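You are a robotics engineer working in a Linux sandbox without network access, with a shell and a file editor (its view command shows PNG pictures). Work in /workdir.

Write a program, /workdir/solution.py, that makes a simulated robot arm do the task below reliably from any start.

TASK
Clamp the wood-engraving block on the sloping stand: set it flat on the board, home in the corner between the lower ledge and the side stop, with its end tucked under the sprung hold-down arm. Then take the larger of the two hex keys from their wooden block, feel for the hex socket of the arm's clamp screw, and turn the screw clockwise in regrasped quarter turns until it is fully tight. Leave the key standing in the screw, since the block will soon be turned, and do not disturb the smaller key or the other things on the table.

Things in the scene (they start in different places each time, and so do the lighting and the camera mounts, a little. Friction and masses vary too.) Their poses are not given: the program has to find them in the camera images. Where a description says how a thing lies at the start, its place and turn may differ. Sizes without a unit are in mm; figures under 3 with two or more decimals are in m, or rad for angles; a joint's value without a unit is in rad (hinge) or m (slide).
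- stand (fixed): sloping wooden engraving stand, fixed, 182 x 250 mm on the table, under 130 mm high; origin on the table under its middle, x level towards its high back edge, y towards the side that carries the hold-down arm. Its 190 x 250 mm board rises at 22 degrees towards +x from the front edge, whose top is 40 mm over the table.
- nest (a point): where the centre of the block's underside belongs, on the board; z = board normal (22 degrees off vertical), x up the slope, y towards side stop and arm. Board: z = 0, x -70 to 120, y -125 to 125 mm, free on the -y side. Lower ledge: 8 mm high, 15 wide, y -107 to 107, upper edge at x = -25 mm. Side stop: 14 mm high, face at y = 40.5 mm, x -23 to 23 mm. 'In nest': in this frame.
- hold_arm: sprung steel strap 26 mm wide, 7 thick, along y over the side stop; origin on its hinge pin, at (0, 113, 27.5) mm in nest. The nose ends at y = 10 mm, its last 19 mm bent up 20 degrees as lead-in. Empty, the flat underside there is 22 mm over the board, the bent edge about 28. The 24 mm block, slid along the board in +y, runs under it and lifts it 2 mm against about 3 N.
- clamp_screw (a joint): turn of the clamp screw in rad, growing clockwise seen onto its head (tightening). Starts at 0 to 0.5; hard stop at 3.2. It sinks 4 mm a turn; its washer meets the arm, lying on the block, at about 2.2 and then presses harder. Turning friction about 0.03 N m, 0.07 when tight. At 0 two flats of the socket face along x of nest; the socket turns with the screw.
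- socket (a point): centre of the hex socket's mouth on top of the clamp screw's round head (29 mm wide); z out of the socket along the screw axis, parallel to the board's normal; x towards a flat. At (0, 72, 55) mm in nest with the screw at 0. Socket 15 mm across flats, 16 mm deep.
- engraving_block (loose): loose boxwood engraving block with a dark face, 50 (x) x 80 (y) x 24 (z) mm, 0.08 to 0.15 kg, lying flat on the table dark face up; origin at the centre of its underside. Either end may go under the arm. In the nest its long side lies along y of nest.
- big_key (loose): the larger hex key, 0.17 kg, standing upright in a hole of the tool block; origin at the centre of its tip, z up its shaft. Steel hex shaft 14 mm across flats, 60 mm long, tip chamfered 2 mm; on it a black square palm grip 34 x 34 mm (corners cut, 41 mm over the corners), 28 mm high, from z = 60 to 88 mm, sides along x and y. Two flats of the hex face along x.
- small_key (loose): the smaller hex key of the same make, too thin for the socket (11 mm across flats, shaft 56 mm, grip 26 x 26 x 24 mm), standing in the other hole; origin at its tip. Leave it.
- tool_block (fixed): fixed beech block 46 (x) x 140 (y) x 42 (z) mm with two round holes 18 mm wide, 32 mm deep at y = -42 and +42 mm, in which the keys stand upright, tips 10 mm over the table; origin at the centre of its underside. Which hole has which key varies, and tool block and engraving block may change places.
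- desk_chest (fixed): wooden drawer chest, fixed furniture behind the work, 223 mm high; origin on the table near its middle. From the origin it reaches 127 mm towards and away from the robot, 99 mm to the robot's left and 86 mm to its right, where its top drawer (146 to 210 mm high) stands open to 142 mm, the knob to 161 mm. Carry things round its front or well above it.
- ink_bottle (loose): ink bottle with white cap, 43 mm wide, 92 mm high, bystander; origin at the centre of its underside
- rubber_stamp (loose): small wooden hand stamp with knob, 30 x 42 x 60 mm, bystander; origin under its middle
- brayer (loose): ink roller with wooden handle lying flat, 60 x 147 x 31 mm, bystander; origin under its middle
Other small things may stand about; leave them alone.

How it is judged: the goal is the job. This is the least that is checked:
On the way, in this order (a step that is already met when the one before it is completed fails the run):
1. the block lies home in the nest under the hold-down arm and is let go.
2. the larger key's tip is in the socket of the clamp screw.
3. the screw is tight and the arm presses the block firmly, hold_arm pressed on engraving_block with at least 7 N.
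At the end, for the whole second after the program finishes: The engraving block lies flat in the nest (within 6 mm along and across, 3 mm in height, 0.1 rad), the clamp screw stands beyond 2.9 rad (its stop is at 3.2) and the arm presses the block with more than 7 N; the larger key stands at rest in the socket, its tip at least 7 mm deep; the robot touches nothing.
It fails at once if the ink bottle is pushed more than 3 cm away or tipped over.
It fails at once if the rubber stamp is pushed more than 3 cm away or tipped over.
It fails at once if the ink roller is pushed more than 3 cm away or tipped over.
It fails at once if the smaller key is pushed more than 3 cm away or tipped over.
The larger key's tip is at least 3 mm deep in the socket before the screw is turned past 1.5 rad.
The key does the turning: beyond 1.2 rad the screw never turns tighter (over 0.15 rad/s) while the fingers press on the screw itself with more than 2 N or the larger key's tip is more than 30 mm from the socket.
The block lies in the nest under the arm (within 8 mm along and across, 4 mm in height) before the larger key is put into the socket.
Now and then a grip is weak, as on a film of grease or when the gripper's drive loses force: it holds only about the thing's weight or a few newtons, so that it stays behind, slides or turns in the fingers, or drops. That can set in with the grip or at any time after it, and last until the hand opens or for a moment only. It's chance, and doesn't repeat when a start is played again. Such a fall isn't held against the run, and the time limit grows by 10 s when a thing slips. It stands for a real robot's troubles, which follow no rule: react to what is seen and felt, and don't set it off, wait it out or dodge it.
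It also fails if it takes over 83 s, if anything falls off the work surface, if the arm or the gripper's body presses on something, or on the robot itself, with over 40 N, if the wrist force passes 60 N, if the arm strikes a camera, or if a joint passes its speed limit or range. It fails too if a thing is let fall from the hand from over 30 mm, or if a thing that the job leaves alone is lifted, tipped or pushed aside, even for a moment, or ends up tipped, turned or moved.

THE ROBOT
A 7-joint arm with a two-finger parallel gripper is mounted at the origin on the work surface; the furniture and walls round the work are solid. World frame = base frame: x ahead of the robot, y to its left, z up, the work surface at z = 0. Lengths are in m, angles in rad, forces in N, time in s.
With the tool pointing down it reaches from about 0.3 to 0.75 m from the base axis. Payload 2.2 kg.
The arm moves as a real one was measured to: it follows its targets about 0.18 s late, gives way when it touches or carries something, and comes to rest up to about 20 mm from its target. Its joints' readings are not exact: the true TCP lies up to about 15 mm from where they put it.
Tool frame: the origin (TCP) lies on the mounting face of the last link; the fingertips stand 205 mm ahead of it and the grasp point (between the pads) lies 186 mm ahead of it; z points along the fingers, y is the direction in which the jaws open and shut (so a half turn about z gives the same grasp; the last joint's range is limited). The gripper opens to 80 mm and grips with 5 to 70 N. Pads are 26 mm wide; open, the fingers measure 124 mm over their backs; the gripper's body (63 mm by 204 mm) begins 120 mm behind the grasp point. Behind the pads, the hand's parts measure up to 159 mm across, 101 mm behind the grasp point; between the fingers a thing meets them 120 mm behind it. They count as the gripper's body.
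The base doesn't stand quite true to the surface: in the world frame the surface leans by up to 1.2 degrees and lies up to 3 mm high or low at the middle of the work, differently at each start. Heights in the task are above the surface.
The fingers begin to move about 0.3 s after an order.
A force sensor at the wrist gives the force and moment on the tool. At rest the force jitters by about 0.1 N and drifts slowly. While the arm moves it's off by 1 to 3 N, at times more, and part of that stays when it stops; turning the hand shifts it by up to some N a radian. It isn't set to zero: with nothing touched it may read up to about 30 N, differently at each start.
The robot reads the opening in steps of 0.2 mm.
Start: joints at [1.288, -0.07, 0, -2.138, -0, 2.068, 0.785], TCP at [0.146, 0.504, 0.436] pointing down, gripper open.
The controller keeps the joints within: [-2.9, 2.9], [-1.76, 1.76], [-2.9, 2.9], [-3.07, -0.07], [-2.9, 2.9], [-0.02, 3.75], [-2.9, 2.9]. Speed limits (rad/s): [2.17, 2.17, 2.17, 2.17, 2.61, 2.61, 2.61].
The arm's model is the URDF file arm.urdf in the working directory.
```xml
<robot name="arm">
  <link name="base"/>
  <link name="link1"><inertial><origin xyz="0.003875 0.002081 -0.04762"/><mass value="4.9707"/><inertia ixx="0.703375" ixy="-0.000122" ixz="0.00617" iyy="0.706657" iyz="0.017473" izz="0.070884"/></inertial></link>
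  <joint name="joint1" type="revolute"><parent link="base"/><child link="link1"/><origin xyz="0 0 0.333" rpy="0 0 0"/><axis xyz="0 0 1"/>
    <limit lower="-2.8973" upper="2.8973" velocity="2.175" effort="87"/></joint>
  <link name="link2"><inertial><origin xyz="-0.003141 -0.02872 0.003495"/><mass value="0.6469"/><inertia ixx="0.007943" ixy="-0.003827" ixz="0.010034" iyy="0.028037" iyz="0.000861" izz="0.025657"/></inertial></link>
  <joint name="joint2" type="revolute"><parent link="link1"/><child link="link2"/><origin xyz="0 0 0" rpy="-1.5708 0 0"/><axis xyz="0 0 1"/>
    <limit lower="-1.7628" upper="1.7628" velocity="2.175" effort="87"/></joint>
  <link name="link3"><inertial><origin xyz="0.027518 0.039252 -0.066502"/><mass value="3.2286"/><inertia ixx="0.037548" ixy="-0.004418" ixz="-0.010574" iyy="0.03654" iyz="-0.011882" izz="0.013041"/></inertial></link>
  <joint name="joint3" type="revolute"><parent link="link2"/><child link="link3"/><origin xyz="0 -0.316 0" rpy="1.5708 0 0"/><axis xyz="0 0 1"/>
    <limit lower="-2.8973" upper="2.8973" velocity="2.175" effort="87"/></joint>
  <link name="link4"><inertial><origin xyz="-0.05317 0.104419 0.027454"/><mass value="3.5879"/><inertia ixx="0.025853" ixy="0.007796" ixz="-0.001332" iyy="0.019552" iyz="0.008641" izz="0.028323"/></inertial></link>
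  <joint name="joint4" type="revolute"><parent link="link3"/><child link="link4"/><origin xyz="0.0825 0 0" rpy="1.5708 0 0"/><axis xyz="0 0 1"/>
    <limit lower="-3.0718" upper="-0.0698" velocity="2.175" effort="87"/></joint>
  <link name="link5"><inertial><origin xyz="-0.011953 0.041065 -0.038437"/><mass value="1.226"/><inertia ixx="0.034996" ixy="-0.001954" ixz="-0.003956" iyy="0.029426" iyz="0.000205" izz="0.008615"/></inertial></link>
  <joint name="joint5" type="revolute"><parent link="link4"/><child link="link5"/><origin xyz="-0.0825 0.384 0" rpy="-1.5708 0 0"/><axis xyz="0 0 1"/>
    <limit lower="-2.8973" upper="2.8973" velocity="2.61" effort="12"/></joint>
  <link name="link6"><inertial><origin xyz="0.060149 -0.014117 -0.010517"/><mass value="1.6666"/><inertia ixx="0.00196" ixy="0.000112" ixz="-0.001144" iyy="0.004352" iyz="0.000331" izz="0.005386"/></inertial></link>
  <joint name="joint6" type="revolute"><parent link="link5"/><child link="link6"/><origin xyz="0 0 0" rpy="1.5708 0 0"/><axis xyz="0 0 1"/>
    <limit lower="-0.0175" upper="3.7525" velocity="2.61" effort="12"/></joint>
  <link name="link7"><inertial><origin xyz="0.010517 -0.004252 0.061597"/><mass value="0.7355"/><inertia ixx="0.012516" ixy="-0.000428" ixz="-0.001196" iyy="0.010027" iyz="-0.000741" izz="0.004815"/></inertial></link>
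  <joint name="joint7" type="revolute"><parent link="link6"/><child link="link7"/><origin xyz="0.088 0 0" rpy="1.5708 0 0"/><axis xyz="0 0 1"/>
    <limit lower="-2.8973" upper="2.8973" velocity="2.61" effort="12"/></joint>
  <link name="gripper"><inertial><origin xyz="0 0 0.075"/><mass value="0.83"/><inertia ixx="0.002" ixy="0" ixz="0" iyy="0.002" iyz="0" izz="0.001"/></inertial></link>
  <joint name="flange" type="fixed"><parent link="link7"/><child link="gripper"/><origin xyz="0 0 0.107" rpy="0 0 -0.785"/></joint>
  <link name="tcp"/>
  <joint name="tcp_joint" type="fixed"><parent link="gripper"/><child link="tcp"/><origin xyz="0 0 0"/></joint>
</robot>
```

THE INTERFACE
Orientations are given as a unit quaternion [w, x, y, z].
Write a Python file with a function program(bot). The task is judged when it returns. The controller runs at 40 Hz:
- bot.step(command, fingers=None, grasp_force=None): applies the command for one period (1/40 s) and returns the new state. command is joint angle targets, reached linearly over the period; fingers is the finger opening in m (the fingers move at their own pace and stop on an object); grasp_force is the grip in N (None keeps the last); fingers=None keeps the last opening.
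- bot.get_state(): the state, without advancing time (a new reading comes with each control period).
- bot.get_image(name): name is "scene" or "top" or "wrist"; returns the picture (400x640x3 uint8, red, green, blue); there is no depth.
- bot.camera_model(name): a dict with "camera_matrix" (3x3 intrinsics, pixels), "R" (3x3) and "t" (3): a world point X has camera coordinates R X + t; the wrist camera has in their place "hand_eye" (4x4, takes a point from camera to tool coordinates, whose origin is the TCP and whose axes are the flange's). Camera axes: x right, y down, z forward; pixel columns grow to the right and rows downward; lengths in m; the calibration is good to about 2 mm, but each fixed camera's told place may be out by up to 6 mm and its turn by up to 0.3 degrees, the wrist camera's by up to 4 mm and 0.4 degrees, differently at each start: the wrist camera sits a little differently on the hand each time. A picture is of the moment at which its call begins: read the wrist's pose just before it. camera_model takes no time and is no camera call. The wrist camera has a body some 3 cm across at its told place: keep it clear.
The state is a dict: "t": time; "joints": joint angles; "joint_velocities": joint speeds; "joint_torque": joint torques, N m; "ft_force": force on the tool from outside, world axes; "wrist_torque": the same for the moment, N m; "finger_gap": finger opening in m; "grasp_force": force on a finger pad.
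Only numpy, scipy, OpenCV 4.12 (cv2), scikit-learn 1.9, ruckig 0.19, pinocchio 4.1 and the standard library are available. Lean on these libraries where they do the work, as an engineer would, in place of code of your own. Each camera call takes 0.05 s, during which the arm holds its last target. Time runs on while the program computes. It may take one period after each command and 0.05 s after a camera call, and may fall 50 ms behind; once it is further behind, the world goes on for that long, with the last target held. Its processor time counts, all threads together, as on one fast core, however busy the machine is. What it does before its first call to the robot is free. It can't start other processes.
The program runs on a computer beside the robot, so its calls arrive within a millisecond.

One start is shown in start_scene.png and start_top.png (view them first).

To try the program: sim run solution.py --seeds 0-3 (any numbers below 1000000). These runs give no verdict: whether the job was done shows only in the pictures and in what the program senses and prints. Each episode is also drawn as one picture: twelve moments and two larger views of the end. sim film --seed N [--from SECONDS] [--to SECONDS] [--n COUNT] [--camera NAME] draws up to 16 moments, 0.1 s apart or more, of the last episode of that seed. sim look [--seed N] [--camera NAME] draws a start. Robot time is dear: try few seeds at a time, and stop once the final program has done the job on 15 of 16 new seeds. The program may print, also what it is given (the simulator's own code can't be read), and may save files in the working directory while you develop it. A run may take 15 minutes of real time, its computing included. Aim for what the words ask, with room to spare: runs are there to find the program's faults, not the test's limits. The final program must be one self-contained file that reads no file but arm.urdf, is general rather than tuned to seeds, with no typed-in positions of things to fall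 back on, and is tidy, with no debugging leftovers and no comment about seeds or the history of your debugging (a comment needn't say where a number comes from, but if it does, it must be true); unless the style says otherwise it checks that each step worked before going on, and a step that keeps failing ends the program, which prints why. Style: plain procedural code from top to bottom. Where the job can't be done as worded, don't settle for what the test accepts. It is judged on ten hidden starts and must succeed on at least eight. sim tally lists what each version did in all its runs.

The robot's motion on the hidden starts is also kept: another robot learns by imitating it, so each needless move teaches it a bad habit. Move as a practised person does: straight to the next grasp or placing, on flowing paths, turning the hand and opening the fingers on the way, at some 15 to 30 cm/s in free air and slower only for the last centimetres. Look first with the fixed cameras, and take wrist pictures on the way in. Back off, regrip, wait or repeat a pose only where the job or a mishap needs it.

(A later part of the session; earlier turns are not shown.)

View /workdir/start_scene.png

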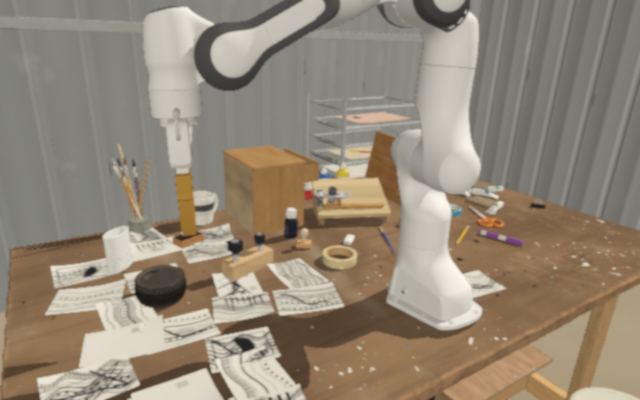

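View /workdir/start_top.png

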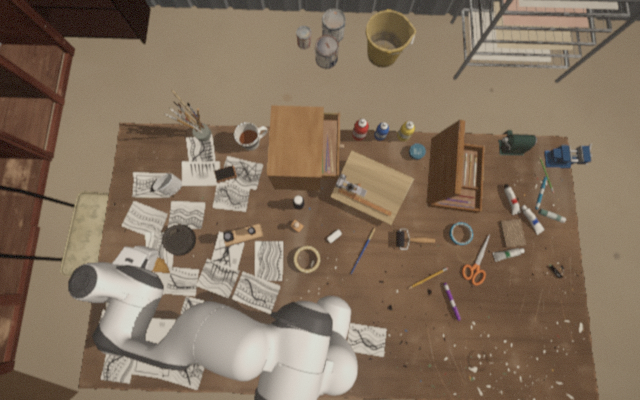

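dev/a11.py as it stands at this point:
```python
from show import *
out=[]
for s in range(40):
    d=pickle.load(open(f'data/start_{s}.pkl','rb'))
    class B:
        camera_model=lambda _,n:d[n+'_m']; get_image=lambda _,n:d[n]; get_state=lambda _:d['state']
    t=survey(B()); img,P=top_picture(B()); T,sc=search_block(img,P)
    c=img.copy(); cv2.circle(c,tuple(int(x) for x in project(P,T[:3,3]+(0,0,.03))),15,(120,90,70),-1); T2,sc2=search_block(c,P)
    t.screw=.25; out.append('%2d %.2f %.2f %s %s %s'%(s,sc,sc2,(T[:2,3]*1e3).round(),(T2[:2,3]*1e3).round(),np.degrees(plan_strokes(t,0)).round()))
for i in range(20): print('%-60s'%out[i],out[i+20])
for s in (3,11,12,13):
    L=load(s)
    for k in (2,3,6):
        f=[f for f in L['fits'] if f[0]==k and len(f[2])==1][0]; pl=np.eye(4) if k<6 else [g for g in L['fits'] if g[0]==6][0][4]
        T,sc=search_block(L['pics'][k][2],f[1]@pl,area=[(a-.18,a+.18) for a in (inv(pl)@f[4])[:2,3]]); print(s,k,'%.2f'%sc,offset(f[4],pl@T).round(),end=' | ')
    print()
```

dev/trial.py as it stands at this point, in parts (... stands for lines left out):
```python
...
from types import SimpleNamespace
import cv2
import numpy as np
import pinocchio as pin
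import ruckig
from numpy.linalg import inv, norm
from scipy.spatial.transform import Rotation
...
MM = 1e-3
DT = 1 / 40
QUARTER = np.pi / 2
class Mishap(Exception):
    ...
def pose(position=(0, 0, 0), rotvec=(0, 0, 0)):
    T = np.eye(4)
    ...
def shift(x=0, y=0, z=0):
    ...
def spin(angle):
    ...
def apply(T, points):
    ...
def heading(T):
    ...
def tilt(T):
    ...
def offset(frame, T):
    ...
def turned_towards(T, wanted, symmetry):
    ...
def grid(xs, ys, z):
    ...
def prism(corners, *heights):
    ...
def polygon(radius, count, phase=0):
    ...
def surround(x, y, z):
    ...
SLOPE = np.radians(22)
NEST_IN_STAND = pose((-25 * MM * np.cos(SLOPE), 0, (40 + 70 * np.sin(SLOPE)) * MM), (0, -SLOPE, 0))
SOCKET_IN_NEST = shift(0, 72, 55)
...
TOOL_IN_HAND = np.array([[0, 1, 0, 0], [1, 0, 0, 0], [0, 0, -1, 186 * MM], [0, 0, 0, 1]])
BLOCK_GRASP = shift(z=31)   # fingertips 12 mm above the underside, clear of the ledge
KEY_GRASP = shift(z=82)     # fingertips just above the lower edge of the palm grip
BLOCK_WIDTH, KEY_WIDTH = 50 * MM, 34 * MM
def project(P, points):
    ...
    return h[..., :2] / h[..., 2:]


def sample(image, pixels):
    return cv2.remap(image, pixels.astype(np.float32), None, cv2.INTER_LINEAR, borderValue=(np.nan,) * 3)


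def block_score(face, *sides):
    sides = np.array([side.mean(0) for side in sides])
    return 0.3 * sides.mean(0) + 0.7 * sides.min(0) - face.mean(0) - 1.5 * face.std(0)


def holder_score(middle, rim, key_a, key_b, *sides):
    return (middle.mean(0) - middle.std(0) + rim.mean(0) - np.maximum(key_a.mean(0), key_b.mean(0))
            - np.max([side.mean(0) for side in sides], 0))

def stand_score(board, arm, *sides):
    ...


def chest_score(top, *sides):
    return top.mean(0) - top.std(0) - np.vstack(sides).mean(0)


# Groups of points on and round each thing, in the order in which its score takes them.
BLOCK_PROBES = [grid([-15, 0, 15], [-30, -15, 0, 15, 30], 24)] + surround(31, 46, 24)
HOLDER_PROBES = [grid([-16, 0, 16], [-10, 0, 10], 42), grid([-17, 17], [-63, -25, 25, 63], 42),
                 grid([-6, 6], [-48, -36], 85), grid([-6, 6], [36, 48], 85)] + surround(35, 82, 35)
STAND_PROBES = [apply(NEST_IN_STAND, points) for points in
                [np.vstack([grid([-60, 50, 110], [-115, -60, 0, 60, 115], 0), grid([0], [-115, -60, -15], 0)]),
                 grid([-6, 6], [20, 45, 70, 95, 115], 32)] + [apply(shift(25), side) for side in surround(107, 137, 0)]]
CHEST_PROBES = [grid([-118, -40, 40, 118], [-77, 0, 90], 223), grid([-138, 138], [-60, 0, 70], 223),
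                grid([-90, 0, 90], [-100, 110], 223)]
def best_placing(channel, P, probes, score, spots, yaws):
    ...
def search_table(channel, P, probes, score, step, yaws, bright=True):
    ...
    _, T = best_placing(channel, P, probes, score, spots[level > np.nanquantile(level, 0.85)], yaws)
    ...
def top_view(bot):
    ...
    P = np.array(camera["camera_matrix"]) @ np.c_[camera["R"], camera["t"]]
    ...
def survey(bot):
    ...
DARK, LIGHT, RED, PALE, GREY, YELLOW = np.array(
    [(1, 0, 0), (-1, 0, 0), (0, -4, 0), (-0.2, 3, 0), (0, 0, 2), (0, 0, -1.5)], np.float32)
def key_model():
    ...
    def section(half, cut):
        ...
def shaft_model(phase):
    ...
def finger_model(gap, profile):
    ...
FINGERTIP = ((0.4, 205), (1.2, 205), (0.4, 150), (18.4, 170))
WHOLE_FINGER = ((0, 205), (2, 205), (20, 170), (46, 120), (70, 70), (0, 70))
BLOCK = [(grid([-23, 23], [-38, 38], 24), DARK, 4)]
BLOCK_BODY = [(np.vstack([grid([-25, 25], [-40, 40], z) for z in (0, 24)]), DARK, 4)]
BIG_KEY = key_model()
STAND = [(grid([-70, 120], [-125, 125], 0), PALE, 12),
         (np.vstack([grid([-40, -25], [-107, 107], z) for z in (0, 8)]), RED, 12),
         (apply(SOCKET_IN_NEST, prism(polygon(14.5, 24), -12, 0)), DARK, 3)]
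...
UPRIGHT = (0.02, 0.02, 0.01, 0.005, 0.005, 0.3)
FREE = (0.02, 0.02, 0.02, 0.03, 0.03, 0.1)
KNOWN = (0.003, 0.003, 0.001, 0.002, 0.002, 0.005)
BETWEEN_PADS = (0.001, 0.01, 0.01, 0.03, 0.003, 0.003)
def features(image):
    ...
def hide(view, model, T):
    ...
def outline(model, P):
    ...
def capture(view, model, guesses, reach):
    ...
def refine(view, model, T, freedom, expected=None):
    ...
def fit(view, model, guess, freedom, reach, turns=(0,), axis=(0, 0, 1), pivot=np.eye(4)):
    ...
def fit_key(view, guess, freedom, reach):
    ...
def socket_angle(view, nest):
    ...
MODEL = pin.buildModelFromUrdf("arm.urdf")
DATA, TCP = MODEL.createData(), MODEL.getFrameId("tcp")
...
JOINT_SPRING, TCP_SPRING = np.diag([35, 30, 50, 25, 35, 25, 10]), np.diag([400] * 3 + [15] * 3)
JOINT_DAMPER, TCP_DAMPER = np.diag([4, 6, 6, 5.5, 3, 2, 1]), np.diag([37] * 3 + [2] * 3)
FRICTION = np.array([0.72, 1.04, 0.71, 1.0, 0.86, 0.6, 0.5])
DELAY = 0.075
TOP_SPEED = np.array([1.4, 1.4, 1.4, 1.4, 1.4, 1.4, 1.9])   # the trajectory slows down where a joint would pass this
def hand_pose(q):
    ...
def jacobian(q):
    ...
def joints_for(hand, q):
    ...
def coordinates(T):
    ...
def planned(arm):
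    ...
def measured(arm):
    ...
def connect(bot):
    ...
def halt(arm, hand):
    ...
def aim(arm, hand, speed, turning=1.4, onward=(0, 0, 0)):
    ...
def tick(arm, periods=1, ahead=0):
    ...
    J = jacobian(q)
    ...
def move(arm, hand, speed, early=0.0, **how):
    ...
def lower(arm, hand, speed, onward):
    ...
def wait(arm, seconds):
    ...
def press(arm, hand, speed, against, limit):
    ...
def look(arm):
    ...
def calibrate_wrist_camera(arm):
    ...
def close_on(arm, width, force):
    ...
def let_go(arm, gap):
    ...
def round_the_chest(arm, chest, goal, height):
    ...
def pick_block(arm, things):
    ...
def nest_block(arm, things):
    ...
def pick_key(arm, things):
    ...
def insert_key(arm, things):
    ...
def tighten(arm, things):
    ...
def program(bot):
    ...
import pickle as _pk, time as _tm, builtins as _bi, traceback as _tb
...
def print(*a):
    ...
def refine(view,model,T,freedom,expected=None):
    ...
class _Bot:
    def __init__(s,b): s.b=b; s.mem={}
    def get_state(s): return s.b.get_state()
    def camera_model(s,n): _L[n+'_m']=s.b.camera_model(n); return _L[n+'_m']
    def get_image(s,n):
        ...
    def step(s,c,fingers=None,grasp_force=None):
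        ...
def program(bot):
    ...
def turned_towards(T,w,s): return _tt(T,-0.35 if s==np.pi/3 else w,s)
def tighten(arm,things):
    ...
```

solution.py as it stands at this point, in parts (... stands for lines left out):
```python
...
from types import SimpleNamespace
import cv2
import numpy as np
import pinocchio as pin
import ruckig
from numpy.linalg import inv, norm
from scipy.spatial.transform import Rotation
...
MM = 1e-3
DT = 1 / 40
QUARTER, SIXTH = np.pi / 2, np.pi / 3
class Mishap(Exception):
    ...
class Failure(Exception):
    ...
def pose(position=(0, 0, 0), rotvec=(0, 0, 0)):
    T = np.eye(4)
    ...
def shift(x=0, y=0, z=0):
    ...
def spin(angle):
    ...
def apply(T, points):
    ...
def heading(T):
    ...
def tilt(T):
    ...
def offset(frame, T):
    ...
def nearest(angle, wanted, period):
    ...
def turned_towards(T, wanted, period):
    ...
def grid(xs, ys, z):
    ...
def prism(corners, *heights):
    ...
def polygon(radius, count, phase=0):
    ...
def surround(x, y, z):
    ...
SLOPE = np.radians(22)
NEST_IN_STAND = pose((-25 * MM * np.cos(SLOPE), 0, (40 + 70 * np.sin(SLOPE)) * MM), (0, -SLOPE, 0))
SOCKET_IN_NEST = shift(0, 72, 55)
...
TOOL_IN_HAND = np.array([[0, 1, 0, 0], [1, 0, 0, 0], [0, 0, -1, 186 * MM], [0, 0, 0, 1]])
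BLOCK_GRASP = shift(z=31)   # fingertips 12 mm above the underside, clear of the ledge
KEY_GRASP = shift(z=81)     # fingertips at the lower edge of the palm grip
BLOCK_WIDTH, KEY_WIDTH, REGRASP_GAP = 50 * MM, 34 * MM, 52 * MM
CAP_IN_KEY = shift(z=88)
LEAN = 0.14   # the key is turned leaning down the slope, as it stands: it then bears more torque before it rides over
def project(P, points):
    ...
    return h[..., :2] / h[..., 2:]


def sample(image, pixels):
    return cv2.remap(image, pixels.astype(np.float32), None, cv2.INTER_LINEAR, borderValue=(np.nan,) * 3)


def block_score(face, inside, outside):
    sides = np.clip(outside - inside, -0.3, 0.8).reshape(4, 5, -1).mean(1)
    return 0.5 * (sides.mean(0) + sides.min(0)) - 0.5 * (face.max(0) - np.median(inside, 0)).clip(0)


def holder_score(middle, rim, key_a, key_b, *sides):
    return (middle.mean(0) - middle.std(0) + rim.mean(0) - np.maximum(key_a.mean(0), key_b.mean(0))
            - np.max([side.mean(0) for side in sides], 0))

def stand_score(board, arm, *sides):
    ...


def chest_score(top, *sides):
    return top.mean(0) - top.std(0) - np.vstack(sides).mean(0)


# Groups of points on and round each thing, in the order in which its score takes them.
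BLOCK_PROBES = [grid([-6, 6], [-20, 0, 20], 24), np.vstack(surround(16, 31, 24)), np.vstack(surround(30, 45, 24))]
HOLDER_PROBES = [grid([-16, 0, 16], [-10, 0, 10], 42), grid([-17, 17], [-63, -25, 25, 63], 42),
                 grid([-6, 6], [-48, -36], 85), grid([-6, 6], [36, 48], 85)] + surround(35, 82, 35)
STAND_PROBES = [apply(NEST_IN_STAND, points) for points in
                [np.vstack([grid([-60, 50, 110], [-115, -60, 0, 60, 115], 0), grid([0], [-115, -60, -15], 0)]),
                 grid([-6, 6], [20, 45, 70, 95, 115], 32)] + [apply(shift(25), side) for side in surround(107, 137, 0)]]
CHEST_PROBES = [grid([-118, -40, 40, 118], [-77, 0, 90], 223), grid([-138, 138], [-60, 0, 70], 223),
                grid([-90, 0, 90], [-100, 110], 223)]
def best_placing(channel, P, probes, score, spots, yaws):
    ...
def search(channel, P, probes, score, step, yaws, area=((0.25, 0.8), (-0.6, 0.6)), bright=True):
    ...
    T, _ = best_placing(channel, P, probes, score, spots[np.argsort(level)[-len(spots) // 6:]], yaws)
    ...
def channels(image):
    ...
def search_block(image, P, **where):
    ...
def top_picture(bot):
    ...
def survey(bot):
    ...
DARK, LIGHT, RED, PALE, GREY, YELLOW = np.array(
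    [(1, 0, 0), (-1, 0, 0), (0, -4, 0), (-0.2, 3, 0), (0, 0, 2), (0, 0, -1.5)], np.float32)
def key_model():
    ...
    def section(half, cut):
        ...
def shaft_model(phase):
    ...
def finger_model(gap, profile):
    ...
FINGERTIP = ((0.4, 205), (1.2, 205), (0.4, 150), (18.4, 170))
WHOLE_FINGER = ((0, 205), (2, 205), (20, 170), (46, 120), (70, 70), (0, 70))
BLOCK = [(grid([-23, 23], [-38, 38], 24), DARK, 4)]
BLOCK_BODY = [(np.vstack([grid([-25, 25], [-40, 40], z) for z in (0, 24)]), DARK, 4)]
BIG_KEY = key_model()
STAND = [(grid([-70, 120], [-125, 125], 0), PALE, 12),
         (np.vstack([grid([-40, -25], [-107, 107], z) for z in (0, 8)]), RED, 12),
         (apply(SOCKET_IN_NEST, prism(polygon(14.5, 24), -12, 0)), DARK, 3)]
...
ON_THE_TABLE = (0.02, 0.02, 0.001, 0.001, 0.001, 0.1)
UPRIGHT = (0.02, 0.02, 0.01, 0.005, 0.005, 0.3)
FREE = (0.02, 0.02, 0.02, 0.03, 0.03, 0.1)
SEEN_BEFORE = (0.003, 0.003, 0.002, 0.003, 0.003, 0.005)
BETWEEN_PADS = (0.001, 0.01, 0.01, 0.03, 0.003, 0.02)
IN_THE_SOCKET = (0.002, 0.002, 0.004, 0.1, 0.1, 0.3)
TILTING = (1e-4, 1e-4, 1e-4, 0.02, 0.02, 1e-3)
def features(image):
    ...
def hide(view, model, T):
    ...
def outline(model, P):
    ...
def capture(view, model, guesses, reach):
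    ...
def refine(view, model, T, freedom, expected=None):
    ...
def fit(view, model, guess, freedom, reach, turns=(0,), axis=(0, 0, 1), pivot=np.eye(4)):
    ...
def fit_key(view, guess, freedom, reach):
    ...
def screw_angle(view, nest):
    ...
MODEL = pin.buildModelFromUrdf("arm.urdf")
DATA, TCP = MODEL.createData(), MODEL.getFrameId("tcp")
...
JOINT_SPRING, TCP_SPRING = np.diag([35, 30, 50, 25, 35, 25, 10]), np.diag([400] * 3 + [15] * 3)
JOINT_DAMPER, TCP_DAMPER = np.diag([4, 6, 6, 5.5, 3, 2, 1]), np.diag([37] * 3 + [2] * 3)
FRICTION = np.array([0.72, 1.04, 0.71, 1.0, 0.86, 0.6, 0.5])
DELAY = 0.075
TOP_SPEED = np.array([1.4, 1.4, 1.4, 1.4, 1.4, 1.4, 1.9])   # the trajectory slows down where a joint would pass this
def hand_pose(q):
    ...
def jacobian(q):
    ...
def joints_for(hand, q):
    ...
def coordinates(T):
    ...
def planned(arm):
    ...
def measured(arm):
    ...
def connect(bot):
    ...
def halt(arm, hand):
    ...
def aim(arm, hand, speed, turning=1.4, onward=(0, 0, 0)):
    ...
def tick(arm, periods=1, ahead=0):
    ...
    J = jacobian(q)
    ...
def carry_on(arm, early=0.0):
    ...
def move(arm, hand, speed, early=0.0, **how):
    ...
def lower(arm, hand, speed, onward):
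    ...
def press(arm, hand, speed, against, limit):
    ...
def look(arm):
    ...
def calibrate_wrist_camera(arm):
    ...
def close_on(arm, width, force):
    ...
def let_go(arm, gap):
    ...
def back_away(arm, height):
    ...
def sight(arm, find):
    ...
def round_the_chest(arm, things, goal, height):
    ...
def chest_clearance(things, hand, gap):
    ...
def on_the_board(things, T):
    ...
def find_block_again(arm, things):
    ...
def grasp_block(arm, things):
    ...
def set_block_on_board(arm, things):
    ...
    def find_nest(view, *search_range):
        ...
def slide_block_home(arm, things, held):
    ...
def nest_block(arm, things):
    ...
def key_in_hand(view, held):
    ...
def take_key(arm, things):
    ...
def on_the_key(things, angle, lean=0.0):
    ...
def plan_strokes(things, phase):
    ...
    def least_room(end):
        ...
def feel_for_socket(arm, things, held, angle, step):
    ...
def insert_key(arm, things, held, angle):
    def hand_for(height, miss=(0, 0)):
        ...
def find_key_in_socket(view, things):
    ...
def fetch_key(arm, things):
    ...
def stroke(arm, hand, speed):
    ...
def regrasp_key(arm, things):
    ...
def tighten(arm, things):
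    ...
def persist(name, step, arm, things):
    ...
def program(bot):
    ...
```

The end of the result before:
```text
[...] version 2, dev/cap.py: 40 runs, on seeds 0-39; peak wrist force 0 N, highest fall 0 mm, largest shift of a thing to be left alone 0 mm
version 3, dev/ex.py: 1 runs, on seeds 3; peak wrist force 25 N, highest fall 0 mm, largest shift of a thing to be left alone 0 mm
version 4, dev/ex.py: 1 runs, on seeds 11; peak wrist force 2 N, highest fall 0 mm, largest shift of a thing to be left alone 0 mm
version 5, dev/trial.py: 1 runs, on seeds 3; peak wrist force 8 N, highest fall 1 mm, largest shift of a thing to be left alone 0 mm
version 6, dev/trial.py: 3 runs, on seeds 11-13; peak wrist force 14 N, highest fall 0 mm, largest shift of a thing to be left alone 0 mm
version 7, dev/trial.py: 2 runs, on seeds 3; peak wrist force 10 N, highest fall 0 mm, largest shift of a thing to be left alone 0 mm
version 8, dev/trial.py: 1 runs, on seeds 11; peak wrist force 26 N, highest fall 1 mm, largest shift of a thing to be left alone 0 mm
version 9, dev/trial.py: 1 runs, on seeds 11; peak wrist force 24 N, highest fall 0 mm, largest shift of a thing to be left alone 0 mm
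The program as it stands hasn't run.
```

```bash
cd /workdir && sed -n 296,590p solution.py
```

```text
        steps = np.arange(-reach - 1, reach + 1.1, 0.5)
        profile = (sample(view.features, pixels[:, None] + steps[:, None] * normals[:, None]) @ contrasts[..., None])[..., 0]
        shown = np.isfinite(profile[:, abs(steps) < 2.1]).all(1)
        if shown.mean() < 0.2:
            return start, 0.0
        points, normals, pixels = points[shown], normals[shown], pixels[shown]
        slope, steps = np.nan_to_num(profile[shown, 2:] - profile[shown, :-2]), steps[1:-1]
        peak = 1 + (slope * np.exp(-0.5 * (steps / reach) ** 2))[:, 1:-1].argmax(1)
        a, b, c = (slope[np.arange(len(peak)), peak + k] for k in (-1, 0, 1))
        distance = steps[peak] + 0.25 * np.clip((a - c) / np.minimum(a - 2 * b + c, -1e-6), -1, 1)
        edges, strength = pixels + distance[:, None] * normals, np.clip(b / 0.1 - 0.4, 0, 1)
        for _ in range(3):
            P = view.P @ T
            pixels, depth = project(P, points), points @ P[2, :3] + P[2, 3]
            miss = ((edges - pixels) * normals).sum(1)
            gradient = (normals @ P[:2, :3] - np.outer((normals * pixels).sum(1), P[2, :3])) / depth[:, None]
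            J = np.c_[gradient, np.cross(points, gradient)]
            weighted = J.T * strength / (1 + (3 * miss / reach) ** 2) ** 2
            back = inv(T) @ start
            step = np.linalg.solve(weighted @ J + np.diag(stiffness),
                                   weighted @ miss + stiffness * np.r_[back[:3, 3], pin.log3(back[:3, :3])])
            T = T @ pose(step[:3], step[3:])
    return T, np.mean(strength * np.exp(-miss ** 2))


def fit(view, model, guess, freedom, reach, turns=(0,), axis=(0, 0, 1), pivot=np.eye(4)):
    """Find the model near a guessed pose, trying it turned by each of `turns` about an axis of the frame `pivot`."""
    guesses = [guess @ pivot @ pose(rotvec=turn * np.array(axis)) @ inv(pivot) for turn in turns]
    found, guess = capture(view, model, guesses, reach)
    return refine(view, model, found, freedom, guess)


def fit_key(view, guess, freedom, reach):
    """Find the larger key by its round cap, then the turn of its square grip."""
    key, _ = fit(view, BIG_KEY[1:], guess, freedom, reach)
    key, _ = capture(view, BIG_KEY, [key @ spin(turn) for turn in np.arange(-4, 4) * QUARTER / 8], 0)
    return refine(view, BIG_KEY, key, freedom, guess @ spin(heading(inv(guess) @ key)))


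def screw_angle(view, nest):
    """Clockwise turn of the loose screw, from the directions of the edges in its socket."""
    x, y = np.meshgrid(*[np.arange(-12, 12.1, 0.4)] * 2)
    points = apply(nest @ SOCKET_IN_NEST, np.stack([x, y, 0 * x], -1) * MM)
    patch = cv2.GaussianBlur(sample(view.features, project(view.P, points))[..., 0], (0, 0), 1.5)
    gradient = (cv2.Scharr(patch, -1, 1, 0) + 1j * cv2.Scharr(patch, -1, 0, 1))[np.hypot(x, y) < 10.5]
    return nearest(-np.angle(np.nansum(abs(gradient) ** 2 * np.exp(6j * np.angle(gradient)))) / 6, 0.25, SIXTH)


# ---------------------------------------------------------------- the arm

MODEL = pin.buildModelFromUrdf("arm.urdf")
DATA, TCP = MODEL.createData(), MODEL.getFrameId("tcp")

# How the arm yields to its targets, from its logged motion and torques: springs and dampers in the joints and
# at the TCP, dry friction in the joints, and a delay.
JOINT_SPRING, TCP_SPRING = np.diag([35, 30, 50, 25, 35, 25, 10]), np.diag([400] * 3 + [15] * 3)
JOINT_DAMPER, TCP_DAMPER = np.diag([4, 6, 6, 5.5, 3, 2, 1]), np.diag([37] * 3 + [2] * 3)
FRICTION = np.array([0.72, 1.04, 0.71, 1.0, 0.86, 0.6, 0.5])
DELAY = 0.075
TOP_SPEED = np.array([1.4, 1.4, 1.4, 1.4, 1.4, 1.4, 1.9])   # the trajectory slows down where a joint would pass this


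def hand_pose(q):
    pin.framesForwardKinematics(MODEL, DATA, np.asarray(q))
    return DATA.oMf[TCP].homogeneous @ inv(TOOL_IN_HAND)


def jacobian(q):
    return pin.computeFrameJacobian(MODEL, DATA, q, TCP, pin.LOCAL_WORLD_ALIGNED)


def joints_for(hand, q):
    """Inverse kinematics from the nearby joints q, with the elbow upright."""
    wanted = hand @ TOOL_IN_HAND
    for _ in range(3):
        tool = hand_pose(q) @ TOOL_IN_HAND
        error = np.r_[wanted[:3, 3] - tool[:3, 3], pin.log3(wanted[:3, :3] @ tool[:3, :3].T), -q[2]]
        J = np.vstack([jacobian(q), np.eye(7)[2]])
        q = q + np.linalg.solve(J.T @ J + 1e-5 * np.eye(7), J.T @ error)
    return q


def coordinates(T):
    return np.r_[T[:3, 3], Rotation.from_matrix(T[:3, :3]).as_euler("XYZ")]


def planned(arm):
    """The hand pose that the trajectory has reached."""
    c = arm.plan.current_position
    return pose(c[:3], Rotation.from_euler("XYZ", c[3:]).as_rotvec())


def measured(arm):
    return hand_pose(arm.state["joints"])


def connect(bot):
    state, camera = bot.get_state(), bot.camera_model("wrist")
    arm = SimpleNamespace(bot=bot, state=state, K=np.array(camera["camera_matrix"]), eye=np.array(camera["hand_eye"]),
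                          generator=ruckig.Ruckig(6, DT), plan=ruckig.InputParameter(6), next=ruckig.OutputParameter(6),
                          trim=np.zeros(7), pace=1.0, stiff=True, gap=None, grip=None, width=None,
                          force=np.array(state["ft_force"]), zero=np.array(state["ft_force"]))
    arm.plan.synchronization = ruckig.Synchronization.Phase
    arm.plan.max_velocity = [0.3] * 6
    arm.plan.max_acceleration = [0.8, 0.8, 0.8, 2, 2, 5]
    arm.plan.max_jerk = [6, 6, 6, 12, 12, 30]
    halt(arm, measured(arm))
    return arm


def halt(arm, hand):
    """Drop the trajectory and stay at this hand pose."""
    arm.plan.current_position = arm.plan.target_position = coordinates(hand)
    arm.plan.current_velocity = arm.plan.current_acceleration = arm.plan.target_velocity = np.zeros(6)
    arm.q, arm.speed, arm.remaining = joints_for(hand, np.array(arm.state["joints"])), np.zeros(7), 0
    arm.history = [np.r_[arm.state["t"], arm.q]]


def aim(arm, hand, speed, turning=1.4, onward=(0, 0, 0)):
    """Head for a hand pose from the present motion, at a speed in m/s and a turning speed in rad/s, to arrive with
    the velocity `onward`."""
    target = coordinates(hand)
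    way = abs(target[:3] - arm.plan.current_position[:3]) + 1e-9
    limit = max(speed * way.max() / norm(way), *np.abs(arm.plan.current_velocity[:3]), *np.abs(onward))
    arm.plan.target_position, arm.plan.target_velocity = target, np.r_[onward, 0, 0, 0]
    arm.plan.max_velocity = [1.001 * limit] * 3 + [0.6, 0.6, turning]
    arm.remaining = np.inf


def tick(arm, periods=1, ahead=0):
    """One control period. The targets lead the trajectory by what friction, damping and inertia take; a stiff arm
    also works off its remaining error, one that is not gives way to what it touches."""
    arm.generator.delta_time = periods * DT * arm.pace
    arm.generator.update(arm.plan, arm.next)
    arm.next.pass_to_input(arm.plan)
    arm.remaining = arm.next.trajectory.duration - arm.next.time
    q = joints_for(planned(arm), arm.q)
    speed = (q - arm.q) / (periods * DT)
    acceleration = (speed - arm.speed) / (periods * DT)
    arm.q, arm.speed = q, speed
    arm.pace = min(1.0, arm.pace / max(0.92, np.max(abs(speed) / TOP_SPEED)))

    times, *past = np.transpose(arm.history)
    due = np.array([np.interp(arm.state["t"] - DELAY, times, angles) for angles in past])
    error = (due - arm.state["joints"]) * arm.stiff
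    J = jacobian(q)
    spring, damper = JOINT_SPRING + J.T @ TCP_SPRING @ J, JOINT_DAMPER + J.T @ TCP_DAMPER @ J
    arm.trim = np.clip(arm.trim + 1.5 * DT * spring @ error, -4 * FRICTION, 4 * FRICTION)
    torque = (pin.crba(MODEL, DATA, q) @ acceleration + damper @ speed + 0.5 * spring @ error + arm.trim
              + 0.85 * FRICTION * np.tanh((speed + 3 * error) / 0.01))
    targets = np.clip(q + np.linalg.solve(spring, torque), MODEL.lowerPositionLimit + 0.03, MODEL.upperPositionLimit - 0.03)
    arm.state = arm.bot.step(targets, fingers=arm.gap, grasp_force=arm.grip)
    arm.history = arm.history[-8:] + [np.r_[arm.state["t"] + ahead, q]]
    arm.force = 0.5 * (arm.force + arm.state["ft_force"])

    if norm(arm.force - arm.zero) > 30:
        arm.bot.step(arm.state["joints"])
        raise Failure("the hand ran into something")
    if arm.width and arm.state["finger_gap"] < arm.width - 7 * MM:
        arm.width = None
        raise Mishap("it slipped out of the fingers")


def carry_on(arm, early=0.0):
    while arm.remaining > early:
        tick(arm)


def move(arm, hand, speed, early=0.0, **how):
    """Go to a hand pose; return `early` seconds before arriving, so that the next move flows on from this one."""
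    aim(arm, hand, speed, **how)
    carry_on(arm, early)


def lower(arm, hand, speed, onward):
    """Come down to a hand pose, still sinking along the fingers at the speed `onward` on arrival."""
    move(arm, hand, speed, onward=-onward * hand[:3, 2])


def press(arm, hand, speed, against, limit):
    """Go to a hand pose, but stop if the force along `against` passes the limit. Tells whether it did."""
    aim(arm, hand, speed)
    while arm.remaining > -0.1:
        tick(arm)
        if (arm.force - arm.zero) @ against > limit:
            halt(arm, planned(arm))
            return True
    return False


def look(arm):
    """A wrist picture in passing: the trajectory runs on through the two periods that the call takes."""
    tick(arm, 2, ahead=DT)
    hand, image = measured(arm), arm.bot.get_image("wrist")
    view = SimpleNamespace(hand=hand, image=image, features=features(image),
                           P=arm.K @ inv(hand @ TOOL_IN_HAND @ arm.eye)[:3])
    hide(view, finger_model(arm.state["finger_gap"], WHOLE_FINGER), hand @ TOOL_IN_HAND)
    arm.state = arm.bot.get_state()
    tick(arm, 2)
    return view


def calibrate_wrist_camera(arm):
    """Correct the camera's place on the hand by where it sees the fingertips."""
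    view = SimpleNamespace(features=features(arm.bot.get_image("wrist")), P=arm.K @ inv(arm.eye)[:3])
    error, seen = fit(view, finger_model(arm.state["finger_gap"], FINGERTIP), np.eye(4), [0.003] * 6, reach=9)
    if seen > 0.15:
        arm.eye = inv(error) @ arm.eye


def close_on(arm, width, force):
    arm.gap, arm.grip = 0.0, force
    for _ in range(round(1.5 / DT)):
        before = arm.state["finger_gap"]
        tick(arm)
        if arm.state["grasp_force"] > 0.6 * force and abs(arm.state["finger_gap"] - before) < 0.3 * MM:
            break
    if abs(arm.state["finger_gap"] - width) > 5 * MM:
        raise Mishap("the fingers did not close on it squarely")
    arm.width = width


def let_go(arm, gap):
    arm.gap, arm.width = gap, None
    for _ in range(round(1.0 / DT)):
        tick(arm)
        if arm.state["finger_gap"] > gap - 4 * MM:
            break


def back_away(arm, height):
    """Start drawing the open hand back along its fingers."""
    halt(arm, measured(arm))
    arm.stiff = True
    aim(arm, planned(arm) @ shift(z=height), 0.2)


def sight(arm, find):
    """What `find` makes of the next wrist picture that it matches well, or None after three."""
    for _ in range(3):
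        found, seen = find(look(arm))
        if seen > 0.45:
            return found
    return None


def round_the_chest(arm, things, goal, height):
    """Pass in front of the chest with the grasp point at this height, turning the hand towards the goal's attitude."""
    start, chest = planned(arm), things.nest @ things.chest_in_nest
    y0, y1 = offset(chest, start)[1], offset(chest, goal)[1]
    sides = [y for y in ((150, -160) if y0 > y1 else (-160, 150)) if min(y0, y1) - 40 < y < max(y0, y1) + 40]
    corners = [apply(chest, np.array([-230, y, height]) * MM) for y in sides if abs(y1 - y0) > 100]
    way = np.cumsum(norm(np.diff([start[:3, 3], *corners, goal[:3, 3]], axis=0), axis=1))
    turn = pin.log3(goal[:3, :3] @ start[:3, :3].T)
    for corner, done in zip(corners, way):
        move(arm, pose(corner, pin.log3(pin.exp3(turn * done / way[-1]) @ start[:3, :3])), 0.3, early=0.45)


def chest_clearance(things, hand, gap):
    """Distance in millimetres from the fingers and the gripper's body to the chest and its drawer; negative inside."""
    fingers = [(side * (gap / MM / 2 + share * (1 + up / 2)), y, up - 19)
               for side in (-1, 1) for up in range(0, 72, 4) for share in (0, 0.5, 1) for y in (-13, 0, 13)]
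    body = grid(np.linspace(-102, 102, 9), [-32, 32], 120)
    points = apply(inv(things.nest @ things.chest_in_nest) @ hand, np.vstack([np.array(fingers) * MM, body])) / MM
    boxes = (((-127, -86, 0), (127, 99, 223)), ((-113, -142, 146), (113, -86, 212)))
    return min(np.maximum(low - points, points - high).max(1).min() for low, high in boxes)


# ---------------------------------------------------------------- the block

def on_the_board(things, T):
    x, y, z = offset(things.nest, T)
    return -80 < x < 130 and abs(y) < 135 and z > -10


def find_block_again(arm, things):
    """Look for the block below the place where the hand lost it, on the table and on the board, then from the top."""
    hand = measured(arm)
    arm.gap = 70 * MM
    if on_the_board(things, hand):
        move(arm, things.nest @ shift(0, -30, 170), 0.2)
    else:
        move(arm, pose((*hand[:2, 3], 0.2), (0, 0, heading(hand))), 0.2)
    view = look(arm)
    guesses = [search_block(view.image, view.P, area=[(at - 0.18, at + 0.18) for at in hand[:2, 3]])[0],
               things.nest @ search_block(view.image, view.P @ things.nest, area=((-0.06, 0.11), (-0.12, 0.1)))[0]]
    block, seen = max((fit(view, BLOCK, guess, FREE, 9) for guess in guesses), key=lambda found: found[1])
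    if seen > 0.55:
        return block
    block, match = search_block(*top_picture(arm.bot))
    if match < 0.3:
        raise Failure("the block is nowhere to be seen with its dark face up")
    return block
```

```bash
cd /workdir && python3 - <<'E'
import re
s=open('solution.py').read()
s=s.replace('''def block_score(face, inside, outside):
    sides = np.clip(outside - inside, -0.3, 0.8).reshape(4, 5, -1).mean(1)
    return 0.5 * (sides.mean(0) + sides.min(0)) - 0.5 * (face.max(0) - np.median(inside, 0)).clip(0)
''','''def block_score(face, *sides):
    sides = np.array([side.mean(0) for side in sides])
    return 0.3 * sides.mean(0) + 0.7 * sides.min(0) - face.mean(0) - 1.5 * face.std(0)
''')
s=s.replace("BLOCK_PROBES = [grid([-6, 6], [-20, 0, 20], 24), np.vstack(surround(16, 31, 24)), np.vstack(surround(30, 45, 24))]","BLOCK_PROBES = [grid([-15, 0, 15], [-30, -15, 0, 15, 30], 24)] + surround(31, 46, 24)")
open('solution.py','w').write(s)
E
python3 dev/a11.py
```

```text
 0 0.64 0.22 [556. 410.] [688. 270.] [ 46. -44.]             20 0.54 0.26 [350. 268.] [302. 555.] [ 46. -44.]
 1 0.70 0.19 [579. 388.] [ 724. -111.] [-14. -60.]           21 0.52 0.19 [372. 225.] [540. 171.] [ 46. -40.]
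 2 0.55 0.24 [562. 415.] [695. 256.] [ 46. -44.]             22 0.57 0.19 [375. 213.] [531.  56.] [ 46. -44.]
 3 0.63 0.15 [569. 385.] [532. 111.] [ 46. -44.]             23 0.76 0.16 [555. 414.] [344. 206.] [-14. -55.]
 4 0.46 0.20 [516. 390.] [526.  65.] [-14. -60.]             24 0.32 0.23 [588. 353.] [529.  69.] [ 46. -44.]
 5 0.64 0.18 [380. 278.] [532.  59.] [-14. -60.]             25 0.48 0.18 [569. 299.] [ 395. -305.] [ 46. -44.]
 6 0.46 0.13 [360. 303.] [538. 160.] [ 46. -44.]             26 0.59 0.11 [369. 236.] [529. 169.] [ 46. -44.]
 7 0.58 0.20 [515. 446.] [535. 114.] [ 46. -44.]             27 0.57 0.20 [584. 333.] [ 294. -300.] [ 46. -44.]
 8 0.55 0.14 [386. 326.] [534. 111.] [ 46. -44.]             28 0.55 0.16 [546. 330.] [536. 176.] [-14. -55.]
 9 0.47 0.16 [349. 285.] [674. 295.] [ 46. -44.]             29 0.68 0.15 [545. 316.] [529. 124.] [ 46. -44.]
10 0.51 0.10 [594. 389.] [535. 171.] [ 46. -44.]             30 0.68 0.29 [325. 308.] [728. -99.] [ 46. -44.]
11 0.62 0.23 [380. 320.] [ 450. -356.] [ 46. -44.]           31 0.38 0.21 [581. 320.] [ 737. -118.] [ 46. -44.]
12 0.47 0.19 [523. 323.] [535. 166.] [-14. -55.]             32 0.68 0.20 [426. 308.] [535. 135.] [ 46. -44.]
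13 0.45 0.12 [554. 399.] [540. 156.] [-14. -60.]             33 0.59 0.23 [578. 399.] [ 354. -326.] [-14. -55.]
14 0.85 0.29 [399. 241.] [292. 564.] [ 46. -44.]             34 0.45 0.16 [314. 289.] [529. 158.] [ 46. -44.]
15 0.54 0.15 [368. 278.] [535. 171.] [-14. -55.]             35 0.39 0.13 [335. 255.] [534. 170.] [ 46. -44.]
16 0.48 0.16 [568. 326.] [530. 119.] [ 46. -44.]             36 0.29 0.15 [544. 335.] [530. 165.] [ 46. -44.]
17 0.41 0.22 [396. 262.] [663. 296.] [ 46. -44.]             37 0.47 0.20 [486. 415.] [536. 115.] [-14. -65.]
18 0.65 0.21 [362. 288.] [249. 460.] [-14. -55.]             38 0.47 0.18 [432. 278.] [539. 166.] [ 46. -44.]
19 0.52 0.12 [325. 330.] [536. 175.] [-14. -45.]             39 0.63 0.13 [362. 321.] [258. -25.] [-14. -70.]
3 2 1.29 [ -1.   1. -10.] | 3 3 1.25 [ -0.  -6. -11.] | 3 6 0.92 [-1.  0. -0.] | 
11 2 1.05 [ 0.  7. 12.] | 11 3 1.05 [-1.  4.  4.] | 11 6 0.65 [-0.  4. -1.] | 
12 2 0.80 [-5. -9. -6.] | 12 3 1.22 [ 3.  4. -4.] | 12 6 0.96 [-0.  5.  0.] | 
13 2 0.94 [ 3.  0. -5.] | 13 3 1.05 [ 1. -2. -6.] | 13 6 0.50 [-3.  5. -1.] |
```

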